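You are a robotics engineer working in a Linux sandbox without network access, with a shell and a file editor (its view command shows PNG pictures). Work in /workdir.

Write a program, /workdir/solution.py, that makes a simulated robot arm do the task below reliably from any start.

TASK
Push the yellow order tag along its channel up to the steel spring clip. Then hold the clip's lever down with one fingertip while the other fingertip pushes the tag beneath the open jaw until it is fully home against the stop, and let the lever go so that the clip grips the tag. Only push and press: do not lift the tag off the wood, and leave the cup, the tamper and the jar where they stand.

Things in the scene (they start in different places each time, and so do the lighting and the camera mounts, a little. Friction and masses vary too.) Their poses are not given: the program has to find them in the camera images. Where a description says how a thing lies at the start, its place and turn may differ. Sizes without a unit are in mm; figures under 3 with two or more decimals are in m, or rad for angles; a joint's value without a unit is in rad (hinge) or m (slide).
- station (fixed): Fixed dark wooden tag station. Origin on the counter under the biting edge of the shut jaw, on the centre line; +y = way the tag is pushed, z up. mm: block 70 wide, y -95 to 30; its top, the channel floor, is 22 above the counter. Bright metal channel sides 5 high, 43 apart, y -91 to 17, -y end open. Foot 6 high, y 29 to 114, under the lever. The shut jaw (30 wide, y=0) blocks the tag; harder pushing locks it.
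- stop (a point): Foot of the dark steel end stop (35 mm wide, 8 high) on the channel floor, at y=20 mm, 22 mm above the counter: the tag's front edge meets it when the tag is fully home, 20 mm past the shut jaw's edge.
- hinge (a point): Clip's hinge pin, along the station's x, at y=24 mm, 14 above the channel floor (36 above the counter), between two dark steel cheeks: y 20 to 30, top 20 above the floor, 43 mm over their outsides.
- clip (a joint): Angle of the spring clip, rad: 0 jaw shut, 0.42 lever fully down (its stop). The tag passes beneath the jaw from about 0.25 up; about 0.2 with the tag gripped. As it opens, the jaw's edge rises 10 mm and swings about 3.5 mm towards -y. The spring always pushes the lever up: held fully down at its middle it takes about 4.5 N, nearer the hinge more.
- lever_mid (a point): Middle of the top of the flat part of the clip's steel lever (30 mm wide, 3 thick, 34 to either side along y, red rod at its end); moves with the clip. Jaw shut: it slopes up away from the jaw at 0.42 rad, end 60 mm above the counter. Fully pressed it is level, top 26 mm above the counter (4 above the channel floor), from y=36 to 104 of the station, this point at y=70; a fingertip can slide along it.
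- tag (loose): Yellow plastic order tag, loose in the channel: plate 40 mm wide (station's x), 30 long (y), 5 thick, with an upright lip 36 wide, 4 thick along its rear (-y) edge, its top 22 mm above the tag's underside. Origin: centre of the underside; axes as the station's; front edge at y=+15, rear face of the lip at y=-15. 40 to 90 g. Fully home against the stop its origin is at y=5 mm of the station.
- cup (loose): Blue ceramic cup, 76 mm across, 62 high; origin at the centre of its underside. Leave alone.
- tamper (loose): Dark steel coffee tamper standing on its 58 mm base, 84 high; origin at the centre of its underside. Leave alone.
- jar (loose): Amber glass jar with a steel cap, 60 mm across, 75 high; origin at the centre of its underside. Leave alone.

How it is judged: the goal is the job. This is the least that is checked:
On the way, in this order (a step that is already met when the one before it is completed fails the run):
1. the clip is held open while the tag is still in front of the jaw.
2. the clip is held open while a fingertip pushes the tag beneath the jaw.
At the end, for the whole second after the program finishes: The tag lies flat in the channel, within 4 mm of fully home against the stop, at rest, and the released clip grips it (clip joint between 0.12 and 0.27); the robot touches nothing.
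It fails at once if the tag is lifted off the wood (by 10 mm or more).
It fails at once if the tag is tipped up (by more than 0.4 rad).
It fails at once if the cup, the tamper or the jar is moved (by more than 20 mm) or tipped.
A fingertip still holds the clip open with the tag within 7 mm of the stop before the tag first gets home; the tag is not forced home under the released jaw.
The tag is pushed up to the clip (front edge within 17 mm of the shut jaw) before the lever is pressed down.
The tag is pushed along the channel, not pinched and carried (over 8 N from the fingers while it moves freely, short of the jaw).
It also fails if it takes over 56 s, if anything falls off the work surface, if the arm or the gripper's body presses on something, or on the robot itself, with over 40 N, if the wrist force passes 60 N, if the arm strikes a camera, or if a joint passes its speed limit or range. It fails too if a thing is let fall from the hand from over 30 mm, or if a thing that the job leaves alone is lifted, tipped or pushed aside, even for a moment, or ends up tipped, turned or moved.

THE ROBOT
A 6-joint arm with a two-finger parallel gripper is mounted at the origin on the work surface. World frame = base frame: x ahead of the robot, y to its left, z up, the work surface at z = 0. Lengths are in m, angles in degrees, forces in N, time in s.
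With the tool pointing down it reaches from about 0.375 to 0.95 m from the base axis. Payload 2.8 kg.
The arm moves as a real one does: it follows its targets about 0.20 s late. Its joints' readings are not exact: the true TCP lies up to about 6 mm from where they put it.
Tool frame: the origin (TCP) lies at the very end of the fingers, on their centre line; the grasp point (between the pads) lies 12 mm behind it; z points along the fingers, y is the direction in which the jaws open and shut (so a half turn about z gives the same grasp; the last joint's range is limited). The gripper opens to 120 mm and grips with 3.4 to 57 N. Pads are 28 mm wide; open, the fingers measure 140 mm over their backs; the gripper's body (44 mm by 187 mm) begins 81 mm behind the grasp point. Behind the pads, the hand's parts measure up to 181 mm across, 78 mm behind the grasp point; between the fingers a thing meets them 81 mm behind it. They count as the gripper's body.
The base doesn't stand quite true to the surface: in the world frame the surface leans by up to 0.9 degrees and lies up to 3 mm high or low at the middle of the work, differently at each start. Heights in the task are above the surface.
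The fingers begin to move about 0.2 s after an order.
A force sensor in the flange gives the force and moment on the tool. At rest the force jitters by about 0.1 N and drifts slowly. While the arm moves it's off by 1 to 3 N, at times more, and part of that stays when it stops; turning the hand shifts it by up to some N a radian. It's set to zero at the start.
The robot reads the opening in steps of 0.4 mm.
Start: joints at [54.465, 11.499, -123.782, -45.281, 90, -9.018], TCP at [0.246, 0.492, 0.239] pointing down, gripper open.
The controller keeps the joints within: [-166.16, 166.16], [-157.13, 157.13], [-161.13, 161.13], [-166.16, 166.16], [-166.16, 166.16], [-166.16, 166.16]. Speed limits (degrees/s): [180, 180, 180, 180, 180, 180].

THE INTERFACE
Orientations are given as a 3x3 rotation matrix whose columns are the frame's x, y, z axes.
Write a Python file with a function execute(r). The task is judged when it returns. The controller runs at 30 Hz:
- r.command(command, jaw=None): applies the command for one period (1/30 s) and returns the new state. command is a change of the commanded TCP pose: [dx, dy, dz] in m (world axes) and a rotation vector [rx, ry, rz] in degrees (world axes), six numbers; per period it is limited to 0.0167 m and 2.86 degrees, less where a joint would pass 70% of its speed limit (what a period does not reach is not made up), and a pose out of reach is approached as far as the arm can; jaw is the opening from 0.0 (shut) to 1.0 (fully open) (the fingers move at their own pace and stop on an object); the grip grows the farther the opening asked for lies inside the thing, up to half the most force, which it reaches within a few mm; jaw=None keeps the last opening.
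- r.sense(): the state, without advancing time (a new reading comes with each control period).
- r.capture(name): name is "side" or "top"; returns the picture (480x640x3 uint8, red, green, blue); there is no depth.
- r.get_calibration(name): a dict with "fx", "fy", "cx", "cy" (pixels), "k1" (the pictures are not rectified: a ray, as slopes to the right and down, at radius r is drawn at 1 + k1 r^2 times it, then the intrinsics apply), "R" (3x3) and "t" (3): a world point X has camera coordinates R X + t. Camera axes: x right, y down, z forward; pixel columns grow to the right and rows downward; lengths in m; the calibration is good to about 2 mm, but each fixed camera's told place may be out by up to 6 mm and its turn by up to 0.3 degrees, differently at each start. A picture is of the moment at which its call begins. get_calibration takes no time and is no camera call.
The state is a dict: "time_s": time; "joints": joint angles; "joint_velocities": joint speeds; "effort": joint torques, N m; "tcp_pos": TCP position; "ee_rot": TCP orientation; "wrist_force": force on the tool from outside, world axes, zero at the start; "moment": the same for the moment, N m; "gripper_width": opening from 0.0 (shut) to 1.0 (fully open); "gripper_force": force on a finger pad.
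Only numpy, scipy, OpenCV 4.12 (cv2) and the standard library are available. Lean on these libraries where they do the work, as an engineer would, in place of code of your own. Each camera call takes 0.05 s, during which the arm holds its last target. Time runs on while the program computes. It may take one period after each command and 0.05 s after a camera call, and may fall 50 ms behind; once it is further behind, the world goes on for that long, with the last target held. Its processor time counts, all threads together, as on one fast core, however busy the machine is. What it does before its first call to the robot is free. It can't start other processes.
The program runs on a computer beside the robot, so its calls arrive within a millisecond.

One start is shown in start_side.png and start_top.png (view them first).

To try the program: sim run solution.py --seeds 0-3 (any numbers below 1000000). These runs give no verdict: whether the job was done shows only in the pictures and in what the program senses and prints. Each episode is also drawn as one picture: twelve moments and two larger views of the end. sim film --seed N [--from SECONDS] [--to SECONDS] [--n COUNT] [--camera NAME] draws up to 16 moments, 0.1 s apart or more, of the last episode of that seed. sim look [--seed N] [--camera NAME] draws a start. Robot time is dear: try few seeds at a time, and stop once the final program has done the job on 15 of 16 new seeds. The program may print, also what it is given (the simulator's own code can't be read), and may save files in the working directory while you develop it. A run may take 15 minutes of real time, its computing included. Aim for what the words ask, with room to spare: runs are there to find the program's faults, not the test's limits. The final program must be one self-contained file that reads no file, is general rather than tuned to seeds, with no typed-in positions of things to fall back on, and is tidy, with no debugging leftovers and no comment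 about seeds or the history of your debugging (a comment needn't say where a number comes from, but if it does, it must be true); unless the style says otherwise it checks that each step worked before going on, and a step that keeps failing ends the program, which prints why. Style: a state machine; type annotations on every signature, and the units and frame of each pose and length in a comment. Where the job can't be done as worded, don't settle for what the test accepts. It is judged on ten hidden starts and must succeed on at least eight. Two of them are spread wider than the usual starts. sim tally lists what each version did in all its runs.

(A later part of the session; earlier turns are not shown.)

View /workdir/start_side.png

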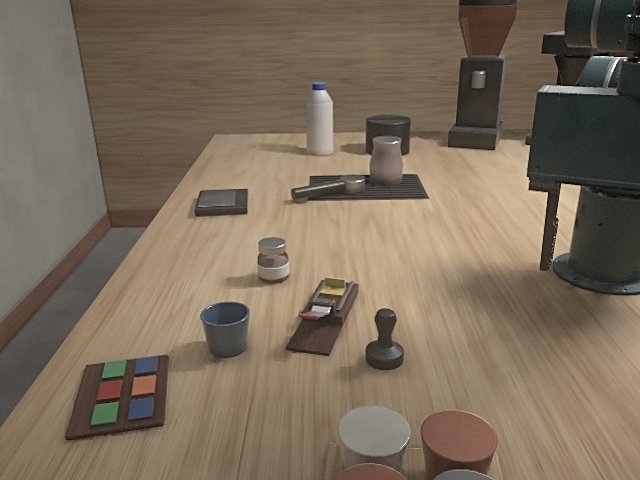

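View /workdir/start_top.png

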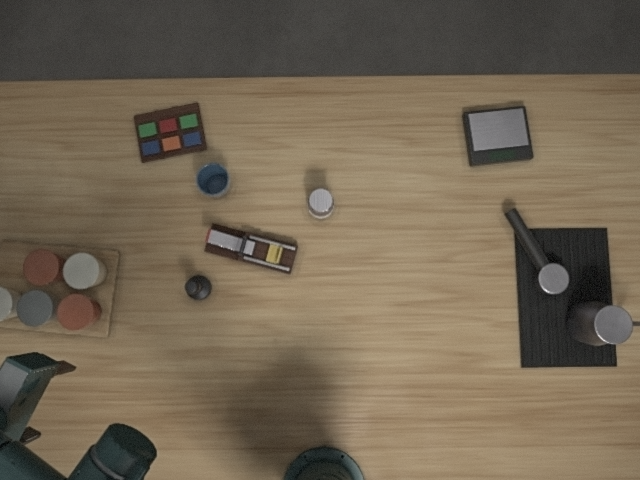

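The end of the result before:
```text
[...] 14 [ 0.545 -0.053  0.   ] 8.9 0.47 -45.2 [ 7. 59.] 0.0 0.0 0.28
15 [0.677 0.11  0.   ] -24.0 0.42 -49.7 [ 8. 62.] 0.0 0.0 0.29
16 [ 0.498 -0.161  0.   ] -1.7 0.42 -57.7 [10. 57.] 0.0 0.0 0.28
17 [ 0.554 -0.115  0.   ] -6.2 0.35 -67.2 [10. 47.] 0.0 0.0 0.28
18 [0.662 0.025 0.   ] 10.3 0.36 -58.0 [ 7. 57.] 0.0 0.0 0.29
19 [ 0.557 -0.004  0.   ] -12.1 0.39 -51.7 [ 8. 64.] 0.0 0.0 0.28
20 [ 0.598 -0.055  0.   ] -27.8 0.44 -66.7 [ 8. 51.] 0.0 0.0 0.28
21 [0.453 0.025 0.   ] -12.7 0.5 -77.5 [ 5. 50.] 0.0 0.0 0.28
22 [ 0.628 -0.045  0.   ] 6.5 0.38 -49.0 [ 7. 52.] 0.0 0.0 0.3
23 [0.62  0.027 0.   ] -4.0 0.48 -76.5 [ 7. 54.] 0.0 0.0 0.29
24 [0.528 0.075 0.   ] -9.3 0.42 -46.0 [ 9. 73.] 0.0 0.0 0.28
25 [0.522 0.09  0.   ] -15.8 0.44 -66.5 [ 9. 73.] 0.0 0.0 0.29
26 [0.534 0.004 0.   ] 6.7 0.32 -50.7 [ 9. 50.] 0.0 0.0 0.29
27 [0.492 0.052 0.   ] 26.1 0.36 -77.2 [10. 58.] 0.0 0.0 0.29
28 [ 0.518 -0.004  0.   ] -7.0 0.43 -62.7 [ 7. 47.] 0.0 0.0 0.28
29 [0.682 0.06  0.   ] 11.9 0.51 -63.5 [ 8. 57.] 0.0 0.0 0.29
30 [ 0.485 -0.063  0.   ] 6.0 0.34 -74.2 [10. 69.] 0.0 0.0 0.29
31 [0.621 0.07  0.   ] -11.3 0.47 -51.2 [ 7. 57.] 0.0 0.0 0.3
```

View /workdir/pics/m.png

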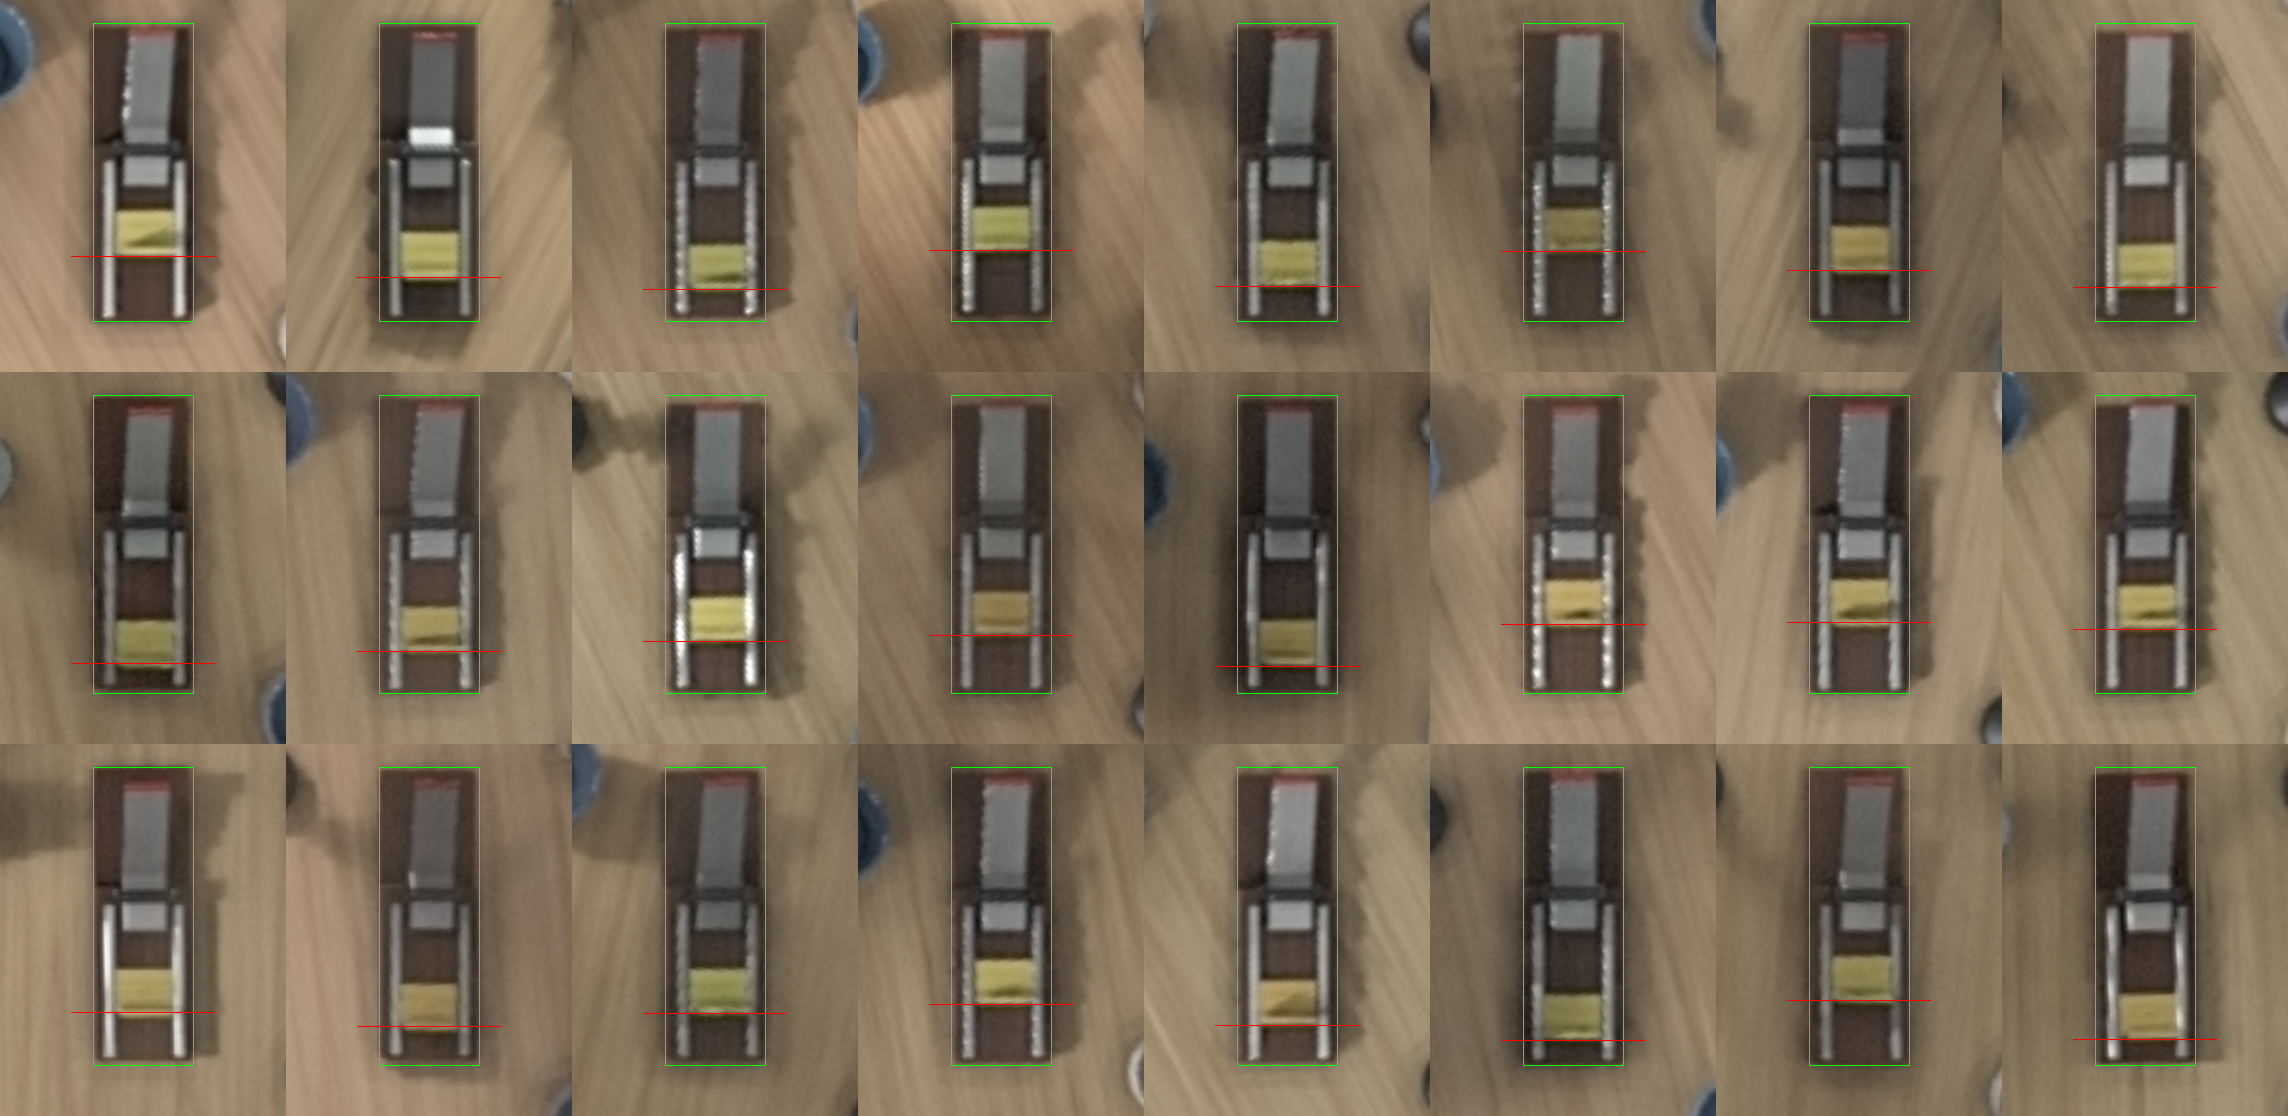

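```bash
cd /workdir; cat > exp_body.py <<'E'

import pickle
DT=1/30
class Arm:
    def __init__(s,r):
        s.r=r; s.s=r.sense(); s.aim=s.s['tcp_pos'].copy(); s.log=[]; s.tag=''; s.jaw=1.0; s.cum=s.aim.copy(); s.pics={}
    def step(s,d=np.zeros(3),w=np.zeros(3)):
        s.s=s.r.command(np.r_[d,np.degrees(w)],s.jaw); s.aim=s.aim+d; s.cum=s.cum+d
        s.log.append(dict(s.s,tag=s.tag,cum=s.cum.copy(),jaw=s.jaw))
    def wait(s,t):
        for _ in range(round(t/DT)): s.step()
    def glide(s,g,v=0.15,rot=None):
        d=g-s.aim; w=np.zeros(3) if rot is None else Rotation.from_matrix(rot@s.s['ee_rot'].T).as_rotvec()
        n=int(max(np.linalg.norm(d)/v,np.linalg.norm(w)/0.7,0.4)/DT)
        u=np.diff((1-np.cos(np.linspace(0,np.pi,n+1)))/2)
        for k in u: s.step(d*k,w*k)
    def go(s,g,v=0.15,rot=None):
        s.glide(g,v,rot); s.wait(0.5); print(s.tag,'err',((s.s['tcp_pos']-g)*1e3).round(1))
        if np.linalg.norm(s.s['tcp_pos']-g)>0.001 or rot is not None:
            s.aim=s.s['tcp_pos'].copy(); s.glide(g,v,rot); s.wait(.4); print('   err',((s.s['tcp_pos']-g)*1e3).round(1))
    def probe(s,d,dist,v,F):
        f0=s.s['wrist_force']
        for _ in range(int(dist/v/DT)):
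            s.step(d*v*DT)
            if -(s.s['wrist_force']-f0)@d>F: break
        else: print('no contact')
        p=s.s['tcp_pos'].copy(); s.wait(0.4); return p
    def snap(s): s.pics[s.tag]=s.r.capture('side')
def execute(r):
    a=Arm(r); v=TopView(r.capture('top'),r.get_calibration('top')); st=v.find_station(); lip=v.find_lip(st)
    st0=Station(st.origin.copy(),st.yaw)
    R=st.axes@np.diag([1,-1,-1.]); X,Y,Z=st.axes.T; W=lambda *p: st.to_world(np.array(p)*1e-3)
    L=lambda p:(st.to_local(p)*1e3).round(1)
    try:
        a.tag='transit';a.jaw=0; a.go(W(-66,-55,140),0.3,R)
        a.tag='down'; a.go(W(-66,-55,18))
        a.tag='pz'; p=a.probe(-Z,.035,.01,4); print('z',L(p)); st.origin[2]=p[2]; a.snap()
        a.tag='up'; a.go(W(-66,-55,12))
        a.tag='px'; p=a.probe(X,.035,.01,4); print('x',L(p)); x1=L(p)[0]
        a.tag='over'; a.glide(W(-66,-55,12)); a.glide(W(-66,-55,65)); a.glide(W(66,-55,65)); a.go(W(66,-55,12))
        a.tag='px2'; p=a.probe(-X,.035,.01,4); print('x',L(p)); x2=L(p)[0]
        st.origin+=X*(x1+x2)/2e3
        a.tag='over2'; a.glide(W(60,-55,12)); a.glide(W(60,-55,65)); a.glide(W(0,lip*1e3-25,65)); a.go(W(0,lip*1e3-25,30)); a.snap()
        a.tag='push'; p=a.probe(Y,-lip+.01,.012,3); print('y',L(p)); a.snap(); yc=L(p)[1]
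        a.tag='back'; a.glide(W(0,yc-10,30)); a.go(W(0,yc-10,80)); a.jaw=1; a.wait(1.2)
        a.tag='over3'; a.go(W(0,yc+2+60-5,75)); a.snap()
        a.tag='press'; a.glide(W(0,yc+57,36),.03); a.probe(-Z,.016,.006,4); print(L(a.s['tcp_pos'])); a.snap()
        a.tag='end'; a.glide(W(0,yc+57,100))
    finally:
        pickle.dump((a.log,st0.origin,st.origin,st.axes,a.pics),open('data/exp.pkl','wb'))
E
cat head.py exp_body.py > exp.py; sim run exp.py --seeds 0
cat > pl.py <<'E'
import pickle,numpy as np,sys,cv2
log,o0,o,A,pics=pickle.load(open(sys.argv[1],'rb'))
t=np.array([l['time_s'] for l in log]); G=lambda k:np.array([l[k] for l in log])
P=(G('tcp_pos')-o)@A*1e3; C=(G('cum')-o)@A*1e3; F=G('wrist_force')@A; M=G('moment')@A
for i,l in enumerate(log):
    if l['tag'] in sys.argv[3:] and i%int(sys.argv[2])==0: print(l['tag'],'%.2f'%t[i],*[' '.join('%7.2f'%x for x in v)+' |' for v in (P[i],C[i]-P[i],F[i],[M[i,0],l['gripper_force'],l['gripper_width']*120,l['jaw']*120])])
E
python3 -c "import matplotlib"
```

```text
seed 0: ran (31.55 s, 0.32 s of it while the program computed)
  peaks (forces smoothed over 0.04 s; joint_speed as a share of its limit): {'wrist_N': 34.32, 'joint_speed': 0.3}
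  printed:
    transit err [1.  1.8 4. ]
       err [ 0.1 -0.6 -0.1]
    down err [ 0.3 -0.5  0.2]
    z [-65.8 -55.2   0.3]
    up err [ 0.4 -0.7 -0.4]
    x [-56.4 -55.2  12.1]
    over err [-0.1 -0.2  0.2]
    x [ 42.  -55.5  11.9]
    over2 err [-0.9 -0.1 -0.4]
    y [  0.3 -46.6  29.7]
    back err [-0.1  0.  -1. ]
       err [-0.1 -0.4  0.7]
    over3 err [-0.2 -1.   0.9]
       err [-0.1  0.6 -0.4]
    [ 0.3 10.7 25.1]
seed 0 drawn, picture: /workdir/pics/film_3_0.png
1 run
Traceback (most recent call last):
  File "<string>", line 1, in <module>
    import matplotlib
ModuleNotFoundError: No module named 'matplotlib'
```

```bash
cd /workdir; python3 pl.py data/exp.pkl 2 pz px push press; python3 -c "
import pickle,cv2,numpy as np
p=pickle.load(open('data/exp.pkl','rb'))[4]
print(p.keys())
t=[cv2.resize(v[130:330,170:370,::-1],None,fx=3,fy=3,interpolation=cv2.INTER_CUBIC) for v in p.values()]
cv2.imwrite('pics/m.png',np.vstack([np.hstack(t[:3]),np.hstack(t[2:5])]))"
```

View /workdir/pics/film_3_0.png

View /workdir/pics/m.png

```text
pz 5.27  -58.31  -55.32   17.82 |   -0.54   -1.76   -4.45 |    5.62   -3.81    0.47 |   -0.13    0.00    0.37    0.00 |
pz 5.33  -58.30  -55.33   17.76 |   -0.56   -1.75   -5.06 |    5.28   -3.70    0.28 |   -0.11    0.00    0.37    0.00 |
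pz 5.40  -58.36  -55.21   17.49 |   -0.50   -1.87   -5.46 |    5.23   -3.34   -0.15 |   -0.12    0.00    0.37    0.00 |
pz 5.47  -58.56  -55.21   16.95 |   -0.29   -1.86   -5.58 |    5.31   -3.41    0.38 |   -0.11    0.00    0.37    0.00 |
pz 5.53  -58.80  -55.29   16.25 |   -0.05   -1.79   -5.55 |    6.03   -3.65   -0.24 |   -0.12    0.00    0.37    0.00 |
pz 5.60  -59.06  -55.34   15.49 |    0.21   -1.73   -5.46 |    5.19   -3.51    0.10 |   -0.11    0.00    0.37    0.00 |
pz 5.67  -58.81  -55.27   14.88 |   -0.04   -1.81   -5.51 |    6.12   -3.08    0.46 |   -0.11    0.00    0.37    0.00 |
pz 5.73  -58.51  -55.23   14.38 |   -0.34   -1.85   -5.68 |    6.42   -3.38    0.96 |   -0.11    0.00    0.37    0.00 |
pz 5.80  -58.60  -55.24   13.66 |   -0.25   -1.84   -5.62 |    5.37   -2.97   -0.20 |   -0.10    0.00    0.37    0.00 |
pz 5.87  -58.65  -55.25   12.97 |   -0.20   -1.83   -5.60 |    5.82   -2.75    0.35 |   -0.09    0.00    0.37    0.00 |
pz 5.93  -58.63  -55.26   12.32 |   -0.22   -1.82   -5.62 |    5.98   -2.86   -0.06 |   -0.11    0.00    0.37    0.00 |
pz 6.00  -58.64  -55.24   11.64 |   -0.21   -1.84   -5.61 |    6.05   -2.53    0.31 |   -0.10    0.00    0.37    0.00 |
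pz 6.07  -58.65  -55.24   10.98 |   -0.20   -1.84   -5.61 |    5.52   -2.60    0.25 |   -0.10    0.00    0.37    0.00 |
pz 6.13  -58.65  -55.26   10.31 |   -0.20   -1.82   -5.61 |    5.38   -3.22   -0.40 |   -0.11    0.00    0.37    0.00 |
pz 6.20  -58.66  -55.26    9.64 |   -0.19   -1.82   -5.61 |    6.04   -2.84    0.16 |   -0.10    0.00    0.37    0.00 |
pz 6.27  -58.63  -55.24    9.00 |   -0.22   -1.84   -5.64 |    5.85   -3.53   -0.38 |   -0.12    0.00    0.37    0.00 |
pz 6.33  -58.67  -55.26    8.31 |   -0.19   -1.82   -5.61 |    5.75   -2.84    0.08 |   -0.09    0.00    0.37    0.00 |
pz 6.40  -58.65  -55.24    7.66 |   -0.20   -1.84   -5.62 |    5.90   -3.18    0.16 |   -0.10    0.00    0.37    0.00 |
pz 6.47  -58.65  -55.25    6.98 |   -0.20   -1.83   -5.62 |    5.29   -3.23    0.56 |   -0.10    0.00    0.37    0.00 |
pz 6.53  -58.67  -55.25    6.32 |   -0.19   -1.83   -5.62 |    5.69   -3.57    0.43 |   -0.11    0.00    0.37    0.00 |
pz 6.60  -58.67  -55.25    5.64 |   -0.19   -1.83   -5.61 |    5.68   -3.38    0.46 |   -0.11    0.00    0.37    0.00 |
pz 6.67  -58.67  -55.24    4.97 |   -0.18   -1.84   -5.60 |    5.58   -2.82    0.21 |   -0.09    0.00    0.37    0.00 |
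pz 6.73  -58.65  -55.24    4.33 |   -0.20   -1.84   -5.63 |    5.75   -2.85    0.18 |   -0.10    0.00    0.37    0.00 |
pz 6.80  -58.68  -55.26    3.63 |   -0.18   -1.81   -5.60 |    4.85   -3.13    0.17 |   -0.11    0.00    0.37    0.00 |
pz 6.87  -58.66  -55.25    2.99 |   -0.20   -1.83   -5.62 |    4.81   -2.77   -0.06 |   -0.10    0.00    0.37    0.00 |
pz 6.93  -58.65  -55.23    2.34 |   -0.21   -1.85   -5.64 |    5.33   -2.76    0.64 |   -0.08    0.00    0.37    0.00 |
pz 7.00  -58.65  -55.27    1.66 |   -0.21   -1.81   -5.63 |    4.97   -2.94    0.02 |   -0.11    0.00    0.37    0.00 |
pz 7.07  -58.66  -55.24    0.99 |   -0.20   -1.84   -5.62 |    5.21   -3.34    0.11 |   -0.12    0.00    0.37    0.00 |
pz 7.13  -58.64  -55.26    0.32 |   -0.21   -1.82   -5.62 |    4.97   -2.99    0.52 |   -0.09    0.00    0.37    0.00 |
pz 7.20  -58.62  -55.24    0.00 |   -0.23   -1.83   -5.96 |    2.44   -3.38    5.51 |   -0.26    2.51    0.37    0.00 |
pz 7.27  -58.61  -55.23   -0.04 |   -0.25   -1.84   -5.93 |   -3.30   -5.39   15.70 |   -0.62    7.78    0.37    0.00 |
pz 7.33  -58.60  -55.24   -0.06 |   -0.25   -1.84   -5.91 |   -7.14   -6.93   22.75 |   -0.91   11.48    0.37    0.00 |
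pz 7.40  -58.58  -55.22   -0.06 |   -0.27   -1.85   -5.90 |   -9.03   -7.67   26.63 |   -1.03   13.25    0.37    0.00 |
pz 7.47  -58.58  -55.22   -0.07 |   -0.27   -1.85   -5.89 |   -9.82   -8.16   27.94 |   -1.09   13.99    0.37    0.00 |
pz 7.53  -58.59  -55.24   -0.08 |   -0.26   -1.84   -5.88 |  -10.43   -7.94   28.65 |   -1.13   14.36    0.37    0.00 |
pz 7.60  -58.57  -55.24   -0.07 |   -0.28   -1.84   -5.90 |  -10.67   -8.11   29.13 |   -1.14   14.55    0.37    0.00 |
px 8.58  -58.19  -55.42   11.64 |   -0.33   -1.66   -3.65 |    5.72   -2.82   -0.36 |   -0.12    0.00    0.37    0.00 |
px 8.65  -58.30  -55.45   11.67 |    0.45   -1.63   -3.68 |    6.02   -3.42   -0.39 |   -0.12    0.00    0.37    0.00 |
px 8.72  -58.38  -55.47   11.63 |    1.19   -1.61   -3.64 |    6.06   -3.25   -0.01 |   -0.10    0.00    0.37    0.00 |
px 8.78  -58.64  -55.52   11.42 |    2.12   -1.56   -3.42 |    6.25   -2.79   -0.31 |   -0.12    0.00    0.37    0.00 |
px 8.85  -58.97  -55.61   11.13 |    3.12   -1.47   -3.14 |    5.71   -2.86   -0.35 |   -0.11    0.00    0.37    0.00 |
px 8.92  -59.34  -55.68   10.82 |    4.15   -1.39   -2.83 |    5.73   -3.26   -0.02 |   -0.11    0.00    0.37    0.00 |
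px 8.98  -59.65  -55.76   10.53 |    5.13   -1.32   -2.54 |    5.45   -3.91    0.28 |   -0.13    0.00    0.37    0.00 |
px 9.05  -58.67  -55.52   10.63 |    4.82   -1.56   -2.64 |    5.21   -4.05   -0.76 |   -0.13    0.00    0.37    0.00 |
px 9.12  -56.73  -55.48   11.19 |    3.55   -1.60   -3.20 |    5.69   -3.71   -0.00 |   -0.12    0.00    0.37    0.00 |
px 9.18  -55.48  -55.49   11.37 |    2.96   -1.59   -3.38 |    5.41   -3.24    0.34 |   -0.10    0.00    0.37    0.00 |
px 9.25  -54.38  -55.44   11.57 |    2.52   -1.63   -3.58 |    5.31   -3.29    0.35 |   -0.11    0.00    0.37    0.00 |
px 9.32  -53.43  -55.42   11.69 |    2.24   -1.66   -3.70 |    5.38   -2.96    0.01 |   -0.10    0.00    0.37    0.00 |
px 9.38  -52.56  -55.40   11.80 |    2.04   -1.68   -3.81 |    5.64   -2.54   -0.67 |   -0.09    0.00    0.37    0.00 |
px 9.45  -51.71  -55.35   11.91 |    1.86   -1.73   -3.92 |    5.16   -3.31   -0.39 |   -0.12    0.00    0.37    0.00 |
px 9.52  -50.94  -55.31   11.99 |    1.76   -1.76   -4.00 |    5.59   -3.45   -0.82 |   -0.12    0.00    0.37    0.00 |
px 9.58  -50.16  -55.27   12.08 |    1.64   -1.80   -4.09 |    5.16   -3.50   -0.06 |   -0.12    0.00    0.37    0.00 |
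px 9.65  -49.44  -55.26   12.14 |    1.59   -1.82   -4.15 |    5.58   -4.14    0.13 |   -0.14    0.00    0.37    0.00 |
px 9.72  -49.19  -55.26   12.07 |    2.00   -1.81   -4.08 |    2.16   -4.72    2.85 |   -0.25    1.57    0.37    0.00 |
px 9.78  -49.11  -55.25   12.05 |    2.26   -1.83   -4.06 |   -2.53   -5.88    8.58 |   -0.46    4.10    0.37    0.00 |
px 9.85  -49.09  -55.25   12.02 |    2.24   -1.82   -4.02 |   -6.41   -6.29   14.08 |   -0.64    6.21    0.37    0.00 |
px 9.92  -49.12  -55.21   11.89 |    2.27   -1.87   -3.90 |   -8.08   -6.57   15.32 |   -0.68    7.13    0.37    0.00 |
px 9.98  -49.11  -55.15   11.74 |    2.26   -1.92   -3.75 |   -6.82   -6.27   12.69 |   -0.55    6.30    0.37    0.00 |
px 10.05  -49.12  -55.15   11.73 |    2.27   -1.93   -3.74 |   -7.98   -6.76   14.11 |   -0.61    6.80    0.37    0.00 |
px 10.12  -49.14  -55.16   11.70 |    2.29   -1.91   -3.71 |   -7.96   -6.63   14.96 |   -0.63    6.99    0.37    0.00 |
push 17.97   -0.79  -74.48   29.54 |    0.74   -1.20   -3.55 |    5.22   -3.06    0.14 |   -0.09    0.00    0.37    0.00 |
push 18.03   -0.87  -74.50   29.42 |    0.82   -0.38   -3.43 |    5.59   -2.83    0.56 |   -0.10    0.00    0.37    0.00 |
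push 18.10   -0.93  -74.50   29.32 |    0.88    0.42   -3.33 |    5.62   -2.88    0.34 |   -0.10    0.00    0.37    0.00 |
push 18.17   -0.97  -74.52   29.23 |    0.92    1.24   -3.24 |    5.57   -2.44    0.16 |   -0.10    0.00    0.37    0.00 |
push 18.23   -0.65  -74.43   29.23 |    0.60    1.96   -3.24 |    5.39   -3.80   -0.04 |   -0.11    0.00    0.37    0.00 |
push 18.30    0.44  -74.29   29.72 |   -0.49    2.61   -3.73 |    6.87   -3.09    0.33 |   -0.12    0.00    0.37    0.00 |
push 18.37    1.04  -74.10   29.91 |   -1.10    3.22   -3.92 |    5.84   -4.41    0.25 |   -0.16    0.00    0.37    0.00 |
push 18.43    1.23  -72.98   30.09 |   -1.29    2.90   -4.09 |    5.49   -3.86    0.72 |   -0.13    0.00    0.37    0.00 |
push 18.50    1.29  -71.61   30.25 |   -1.34    2.34   -4.26 |    5.59   -3.79    0.41 |   -0.13    0.00    0.37    0.00 |
push 18.57    1.30  -70.22   30.39 |   -1.35    1.75   -4.40 |    5.46   -3.10    0.33 |   -0.11    0.00    0.37    0.00 |
push 18.63    1.34  -68.94   30.53 |   -1.39    1.26   -4.54 |    5.28   -3.21   -1.00 |   -0.12    0.00    0.37    0.00 |
push 18.70    1.39  -67.81   30.64 |   -1.44    0.93   -4.65 |    5.85   -3.57   -0.21 |   -0.13    0.00    0.37    0.00 |
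push 18.77    0.94  -66.82   30.32 |   -0.99    0.74   -4.33 |    5.40   -3.36   -0.37 |   -0.11    0.00    0.37    0.00 |
push 18.83    0.64  -65.93   30.10 |   -0.69    0.66   -4.11 |    5.22   -3.11   -0.11 |   -0.12    0.00    0.37    0.00 |
push 18.90    0.54  -65.05   30.03 |   -0.59    0.57   -4.04 |    6.61   -3.54   -0.41 |   -0.13    0.00    0.37    0.00 |
push 18.97    0.42  -64.25   29.94 |   -0.48    0.57   -3.95 |    6.07   -3.71   -0.16 |   -0.15    0.05    0.37    0.00 |
push 19.03    0.43  -63.49   29.93 |   -0.48    0.61   -3.94 |    6.17   -3.96    0.03 |   -0.17    0.11    0.37    0.00 |
push 19.10    0.34  -62.66   29.88 |   -0.39    0.58   -3.89 |    6.13   -3.43    0.31 |   -0.15    0.10    0.37    0.00 |
push 19.17    0.30  -61.86   29.83 |   -0.35    0.58   -3.84 |    5.65   -3.12    0.14 |   -0.15    0.10    0.37    0.00 |
push 19.23    0.26  -61.07   29.80 |   -0.31    0.59   -3.81 |    5.09   -3.02    0.46 |   -0.15    0.10    0.37    0.00 |
push 19.30    0.20  -60.29   29.76 |   -0.26    0.61   -3.77 |    5.03   -3.85   -0.18 |   -0.17    0.10    0.37    0.00 |
push 19.37    0.21  -59.48   29.75 |   -0.26    0.60   -3.76 |    5.17   -4.59   -0.75 |   -0.19    0.11    0.37    0.00 |
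push 19.43    0.20  -58.67   29.75 |   -0.25    0.59   -3.76 |    5.47   -3.53    0.05 |   -0.16    0.11    0.37    0.00 |
push 19.50    0.17  -57.88   29.72 |   -0.22    0.60   -3.73 |    5.66   -3.43    0.14 |   -0.15    0.11    0.37    0.00 |
push 19.57    0.18  -57.06   29.73 |   -0.23    0.58   -3.74 |    6.21   -3.19    0.59 |   -0.12    0.11    0.37    0.00 |
push 19.63    0.15  -56.26   29.71 |   -0.20    0.59   -3.71 |    5.60   -2.70    0.59 |   -0.14    0.10    0.37    0.00 |
push 19.70    0.17  -55.47   29.72 |   -0.22    0.59   -3.73 |    5.81   -3.70    0.27 |   -0.16    0.11    0.37    0.00 |
push 19.77    0.16  -54.68   29.71 |   -0.21    0.60   -3.72 |    5.73   -3.51    0.42 |   -0.15    0.11    0.37    0.00 |
push 19.83    0.17  -53.89   29.72 |   -0.22    0.61   -3.73 |    5.55   -3.70   -0.02 |   -0.16    0.11    0.37    0.00 |
push 19.90    0.14  -53.09   29.70 |   -0.20    0.61   -3.71 |    5.34   -3.81    0.22 |   -0.16    0.11    0.37    0.00 |
push 19.97    0.18  -52.28   29.72 |   -0.23    0.60   -3.73 |    5.72   -3.82    0.62 |   -0.15    0.10    0.37    0.00 |
push 20.03    0.15  -51.49   29.69 |   -0.20    0.61   -3.70 |    5.53   -3.48    0.30 |   -0.14    0.11    0.37    0.00 |
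push 20.10    0.13  -50.68   29.70 |   -0.18    0.60   -3.71 |    5.56   -3.50    0.34 |   -0.14    0.11    0.37    0.00 |
push 20.17    0.14  -49.89   29.70 |   -0.19    0.61   -3.71 |    5.62   -3.62    0.44 |   -0.16    0.11    0.37    0.00 |
push 20.23    0.15  -49.07   29.70 |   -0.20    0.59   -3.71 |    5.67   -4.09   -0.29 |   -0.17    0.11    0.37    0.00 |
push 20.30    0.14  -48.30   29.70 |   -0.19    0.62   -3.71 |    5.59   -3.79    0.39 |   -0.17    0.11    0.37    0.00 |
push 20.37    0.15  -47.49   29.72 |   -0.20    0.61   -3.73 |    5.79   -4.79    0.56 |   -0.19    0.11    0.37    0.00 |
push 20.43    0.13  -46.70   29.68 |   -0.18    0.62   -3.69 |    6.57   -3.80   -0.09 |   -0.16    0.11    0.37    0.00 |
push 20.50    0.23  -46.62   29.69 |   -0.28    1.34   -3.70 |    5.73   -5.85    1.24 |   -0.60    1.27    0.37    0.00 |
push 20.57    0.30  -46.59   29.72 |   -0.36    1.72   -3.73 |    4.41   -8.14    2.99 |   -1.06    2.46    0.37    0.00 |
push 20.63    0.40  -46.58   29.72 |   -0.45    1.70   -3.73 |    3.57  -10.32    4.23 |   -1.50    3.56    0.37    0.00 |
push 20.70    0.44  -46.54   29.75 |   -0.49    1.67   -3.75 |    2.87  -11.35    5.23 |   -1.75    4.25    0.37    0.00 |
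push 20.77    0.44  -46.54   29.74 |   -0.49    1.66   -3.75 |    2.38  -12.01    6.20 |   -1.88    4.58    0.37    0.00 |
push 20.83    0.46  -46.57   29.74 |   -0.52    1.69   -3.75 |    2.45  -12.52    6.73 |   -1.93    4.70    0.37    0.00 |
push 20.90    0.49  -46.55   29.75 |   -0.54    1.68   -3.76 |    2.37  -12.51    6.22 |   -1.95    4.76    0.37    0.00 |
press 26.13   -0.37   10.91   74.58 |    0.14   -1.55   -3.68 |    5.43   -3.65    0.63 |   -0.11    0.00  119.97  120.00 |
press 26.20   -0.40   10.92   74.54 |    0.17   -1.56   -4.43 |    5.43   -3.90    0.78 |   -0.11    0.00  119.97  120.00 |
press 26.27   -0.43   10.90   74.32 |    0.20   -1.54   -5.50 |    5.62   -3.69    0.47 |   -0.12    0.00  119.97  120.00 |
press 26.33   -0.69   10.82   73.57 |    0.46   -1.46   -6.52 |    5.76   -3.65    0.37 |   -0.12    0.00  119.97  120.00 |
press 26.40   -0.91   10.75   72.43 |    0.68   -1.40   -7.56 |    5.33   -3.92    0.25 |   -0.13    0.00  119.97  120.00 |
press 26.47   -0.55   10.85   71.35 |    0.32   -1.50   -9.03 |    6.38   -3.43    0.52 |   -0.11    0.00  119.97  120.00 |
press 26.53   -0.57   10.85   69.56 |    0.34   -1.50  -10.06 |    5.58   -2.83    0.16 |   -0.11    0.00  119.97  120.00 |
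press 26.60   -0.61   10.85   67.30 |    0.38   -1.50  -10.85 |    5.17   -3.93   -0.07 |   -0.14    0.00  119.97  120.00 |
press 26.67   -0.06   11.01   65.13 |   -0.17   -1.65  -11.86 |    5.52   -2.65    0.39 |   -0.11    0.00  119.97  120.00 |
press 26.73    0.07   11.08   62.42 |   -0.30   -1.73  -12.37 |    6.16   -3.67    0.01 |   -0.11    0.00  119.97  120.00 |
press 26.80   -0.03   11.03   59.35 |   -0.20   -1.68  -12.48 |    5.70   -3.46    0.55 |   -0.10    0.00  119.97  120.00 |
press 26.87   -0.07   11.04   56.22 |   -0.16   -1.68  -12.39 |    4.61   -3.59    0.01 |   -0.12    0.00  119.97  120.00 |
press 26.93   -0.05   11.02   53.10 |   -0.18   -1.67  -12.10 |    5.56   -2.31   -0.06 |   -0.09    0.00  119.97  120.00 |
press 27.00    0.13   11.50   50.40 |   -0.37   -2.14  -11.94 |    4.21   -2.57    2.48 |    0.11    0.60  119.97  120.00 |
press 27.07    0.26   11.56   47.59 |   -0.49   -2.20  -11.32 |    5.85   -2.37    1.33 |    0.14    0.67  119.97  120.00 |
press 27.13    0.31   11.62   44.94 |   -0.55   -2.26  -10.43 |    5.65   -2.53    2.06 |    0.19    0.75  119.97  120.00 |
press 27.20    0.34   11.66   42.58 |   -0.57   -2.31   -9.35 |    4.98   -2.46    2.39 |    0.25    0.81  119.97  120.00 |
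press 27.27    0.29   11.68   40.48 |   -0.52   -2.32   -8.05 |    6.29   -1.77    1.91 |    0.27    0.86  119.97  120.00 |
press 27.33    0.27   11.71   38.84 |   -0.50   -2.35   -6.68 |    5.91   -1.59    1.52 |    0.30    0.90  119.97  120.00 |
press 27.40    0.22   11.58   37.62 |   -0.45   -2.22   -5.86 |    6.32   -1.43    2.53 |    0.34    0.93  119.97  120.00 |
press 27.47    0.20   11.51   36.85 |   -0.43   -2.16   -5.49 |    5.53   -1.67    3.10 |    0.34    0.95  119.97  120.00 |
press 27.53    0.19   11.48   36.29 |   -0.43   -2.12   -5.33 |    5.75   -1.42    3.18 |    0.36    0.96  119.97  120.00 |
press 27.60    0.18   11.42   35.81 |   -0.42   -2.07   -5.25 |    5.53   -1.44    2.81 |    0.37    0.98  119.97  120.00 |
press 27.67    0.17   11.38   35.36 |   -0.40   -2.02   -5.20 |    5.44   -1.70    2.49 |    0.36    0.99  119.97  120.00 |
press 27.73    0.15   11.36   34.92 |   -0.38   -2.01   -5.16 |    5.74   -1.70    2.32 |    0.37    1.01  119.97  120.00 |
press 27.80    0.14   11.33   34.48 |   -0.37   -1.97   -5.11 |    5.68   -1.96    2.72 |    0.36    1.03  119.97  120.00 |
press 27.87    0.10   11.31   34.03 |   -0.33   -1.96   -5.06 |    5.72   -1.89    2.66 |    0.38    1.04  119.97  120.00 |
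press 27.93    0.11   11.30   33.62 |   -0.34   -1.95   -5.06 |    5.32   -2.01    2.78 |    0.39    1.05  119.97  120.00 |
press 28.00    0.10   11.28   33.21 |   -0.33   -1.93   -5.04 |    5.66   -1.78    2.82 |    0.39    1.07  119.97  120.00 |
press 28.07    0.09   11.26   32.78 |   -0.32   -1.91   -5.01 |    6.40   -1.58    2.70 |    0.41    1.08  119.97  120.00 |
press 28.13    0.09   11.24   32.36 |   -0.32   -1.89   -5.00 |    5.74   -1.24    3.02 |    0.41    1.10  119.97  120.00 |
press 28.20    0.09   11.25   31.97 |   -0.32   -1.89   -5.01 |    6.04   -1.56    2.11 |    0.41    1.11  119.97  120.00 |
press 28.27    0.09   11.23   31.57 |   -0.32   -1.87   -5.00 |    5.96   -1.55    2.26 |    0.41    1.13  119.97  120.00 |
press 28.33    0.05   11.20   31.13 |   -0.28   -1.84   -4.97 |    6.66   -1.32    2.94 |    0.41    1.15  119.97  120.00 |
press 28.40    0.04   11.17   30.72 |   -0.27   -1.82   -4.96 |    6.73   -1.30    3.11 |    0.40    1.17  119.97  120.00 |
press 28.47    0.05   11.13   30.30 |   -0.28   -1.78   -4.94 |    6.84   -1.27    2.70 |    0.40    1.19  119.97  120.00 |
press 28.53    0.05   11.09   29.90 |   -0.28   -1.74   -4.94 |    7.07   -1.68    3.01 |    0.37    1.22  119.97  120.00 |
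press 28.60    0.02   11.07   29.47 |   -0.25   -1.72   -4.90 |    7.14   -1.27    2.46 |    0.36    1.24  119.97  120.00 |
press 28.67    0.03   11.06   29.08 |   -0.26   -1.70   -4.91 |    7.16   -1.07    2.55 |    0.37    1.26  119.97  120.00 |
press 28.73    0.04   10.97   28.66 |   -0.27   -1.62   -4.89 |    6.66   -1.10    2.65 |    0.34    1.29  119.97  120.00 |
press 28.80    0.01   10.97   28.24 |   -0.24   -1.62   -4.87 |    6.67   -1.35    3.01 |    0.33    1.32  119.97  120.00 |
press 28.87    0.04   10.92   27.86 |   -0.27   -1.57   -4.90 |    6.03   -1.62    3.16 |    0.27    1.35  119.97  120.00 |
press 28.93    0.04   10.88   27.44 |   -0.27   -1.53   -4.88 |    6.62   -2.26    3.22 |    0.25    1.38  119.97  120.00 |
press 29.00    0.02   10.84   27.03 |   -0.25   -1.48   -4.86 |    6.97   -2.44    3.44 |    0.21    1.41  119.97  120.00 |
press 29.07    0.01   10.77   26.59 |   -0.24   -1.42   -4.83 |    6.71   -2.94    3.35 |    0.18    1.45  119.97  120.00 |
press 29.13    0.03   10.73   26.20 |   -0.26   -1.37   -4.84 |    6.55   -3.28    3.68 |    0.15    1.49  119.97  120.00 |
press 29.20    0.03   10.67   25.79 |   -0.26   -1.31   -4.83 |    6.60   -3.57    3.53 |    0.09    1.54  119.97  120.00 |
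press 29.27    0.11   10.65   25.52 |   -0.34   -1.30   -4.96 |    5.39   -4.32    5.39 |    0.01    2.64  119.97  120.00 |
press 29.33    0.21   10.69   25.39 |   -0.44   -1.33   -5.02 |    3.72   -5.72    8.45 |   -0.09    4.00  119.97  120.00 |
press 29.40    0.24   10.67   25.22 |   -0.48   -1.31   -4.85 |    2.36   -6.75   10.41 |   -0.16    5.20  119.97  120.00 |
press 29.47    0.32   10.66   25.15 |   -0.55   -1.31   -4.79 |    1.46   -7.09   12.07 |   -0.20    5.91  119.97  120.00 |
press 29.53    0.33   10.68   25.12 |   -0.56   -1.33   -4.76 |    0.67   -7.60   12.30 |   -0.24    6.26  119.97  120.00 |
press 29.60    0.34   10.69   25.10 |   -0.57   -1.34   -4.74 |    0.74   -7.92   12.77 |   -0.27    6.43  119.97  120.00 |
press 29.67    0.36   10.67   25.10 |   -0.59   -1.32   -4.73 |    0.60   -7.91   12.71 |   -0.28    6.51  119.97  120.00 |
dict_keys(['pz', 'over2', 'push', 'over3', 'press'])
```

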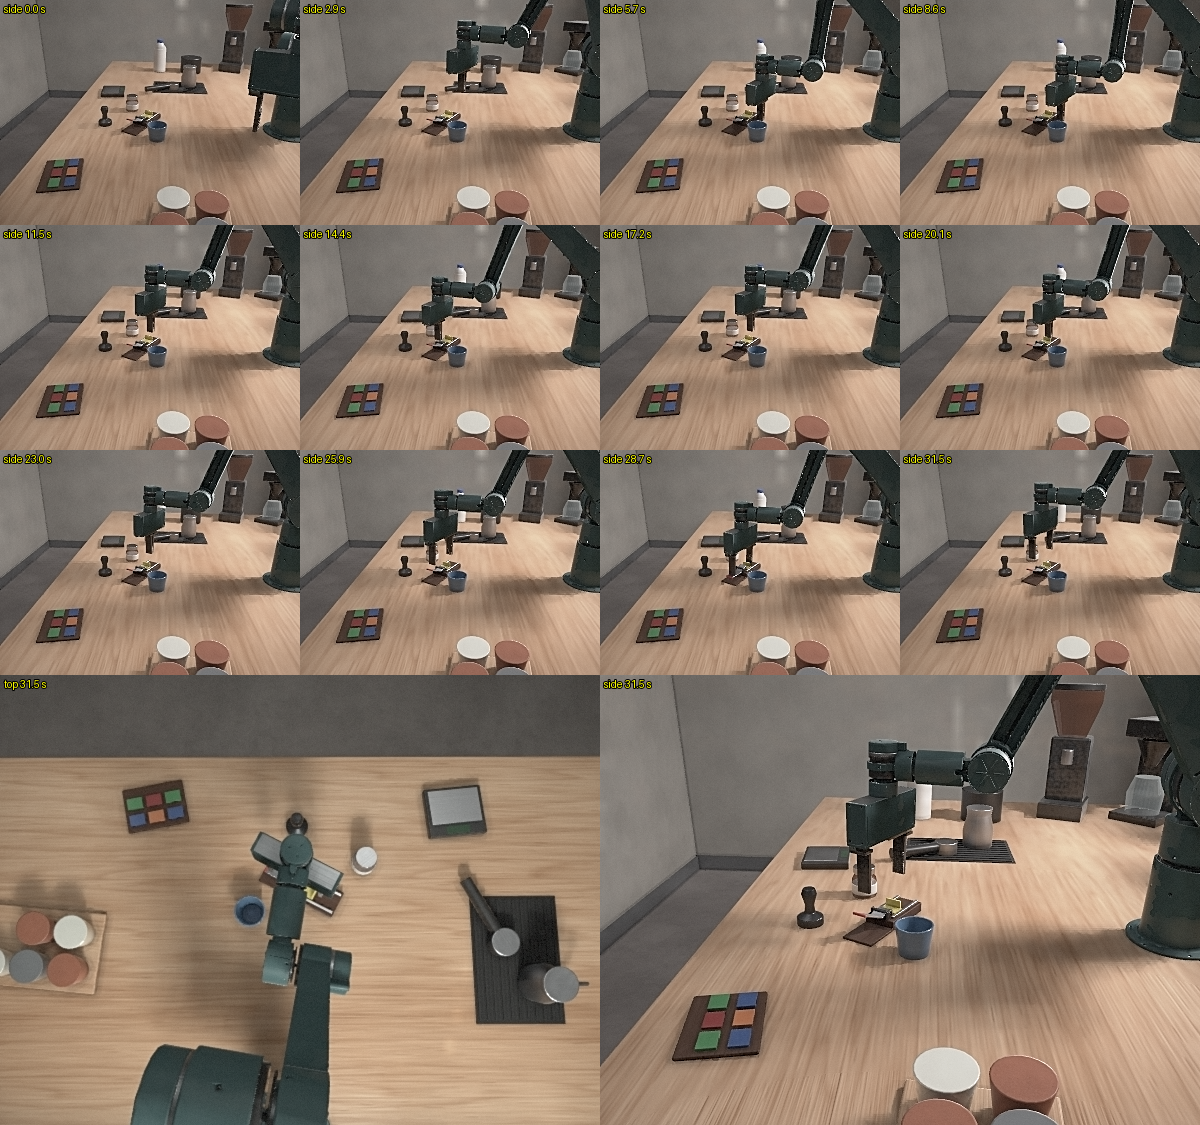

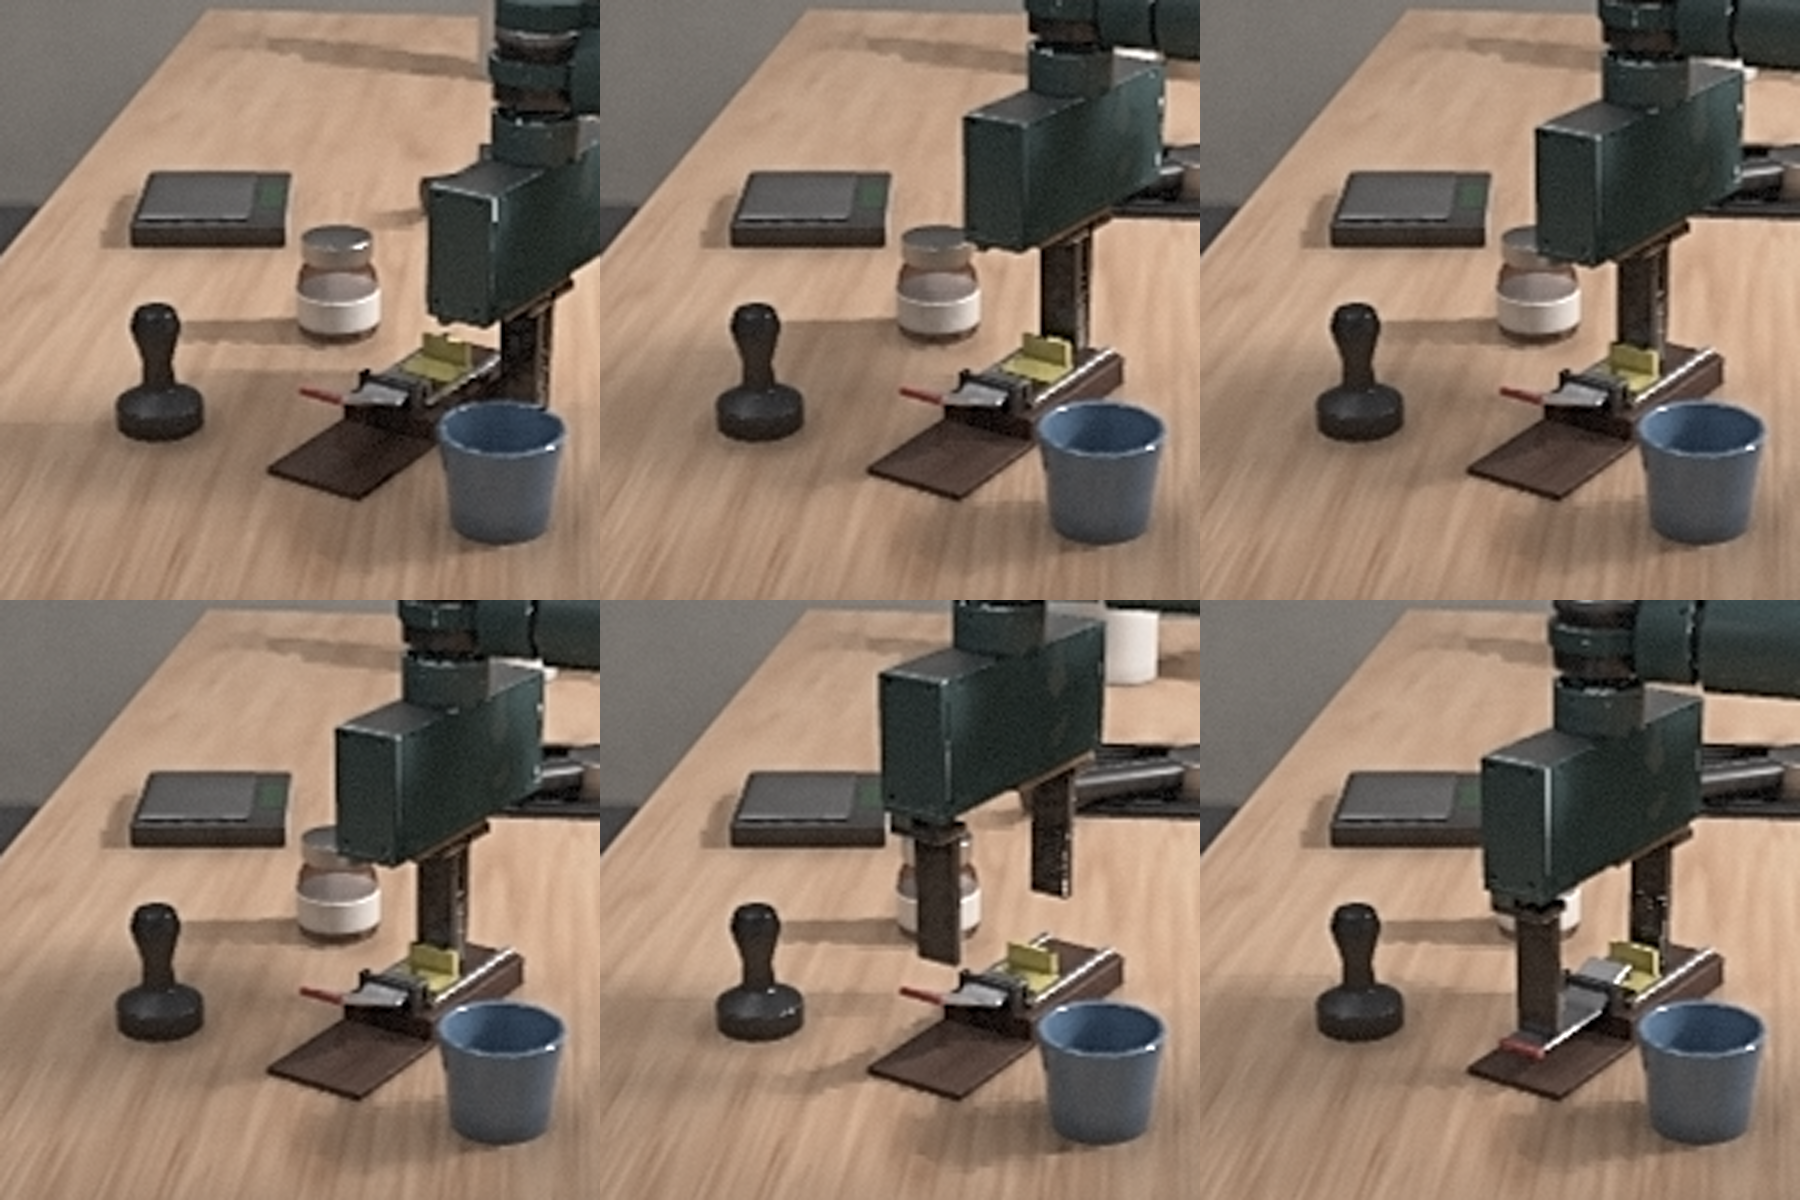

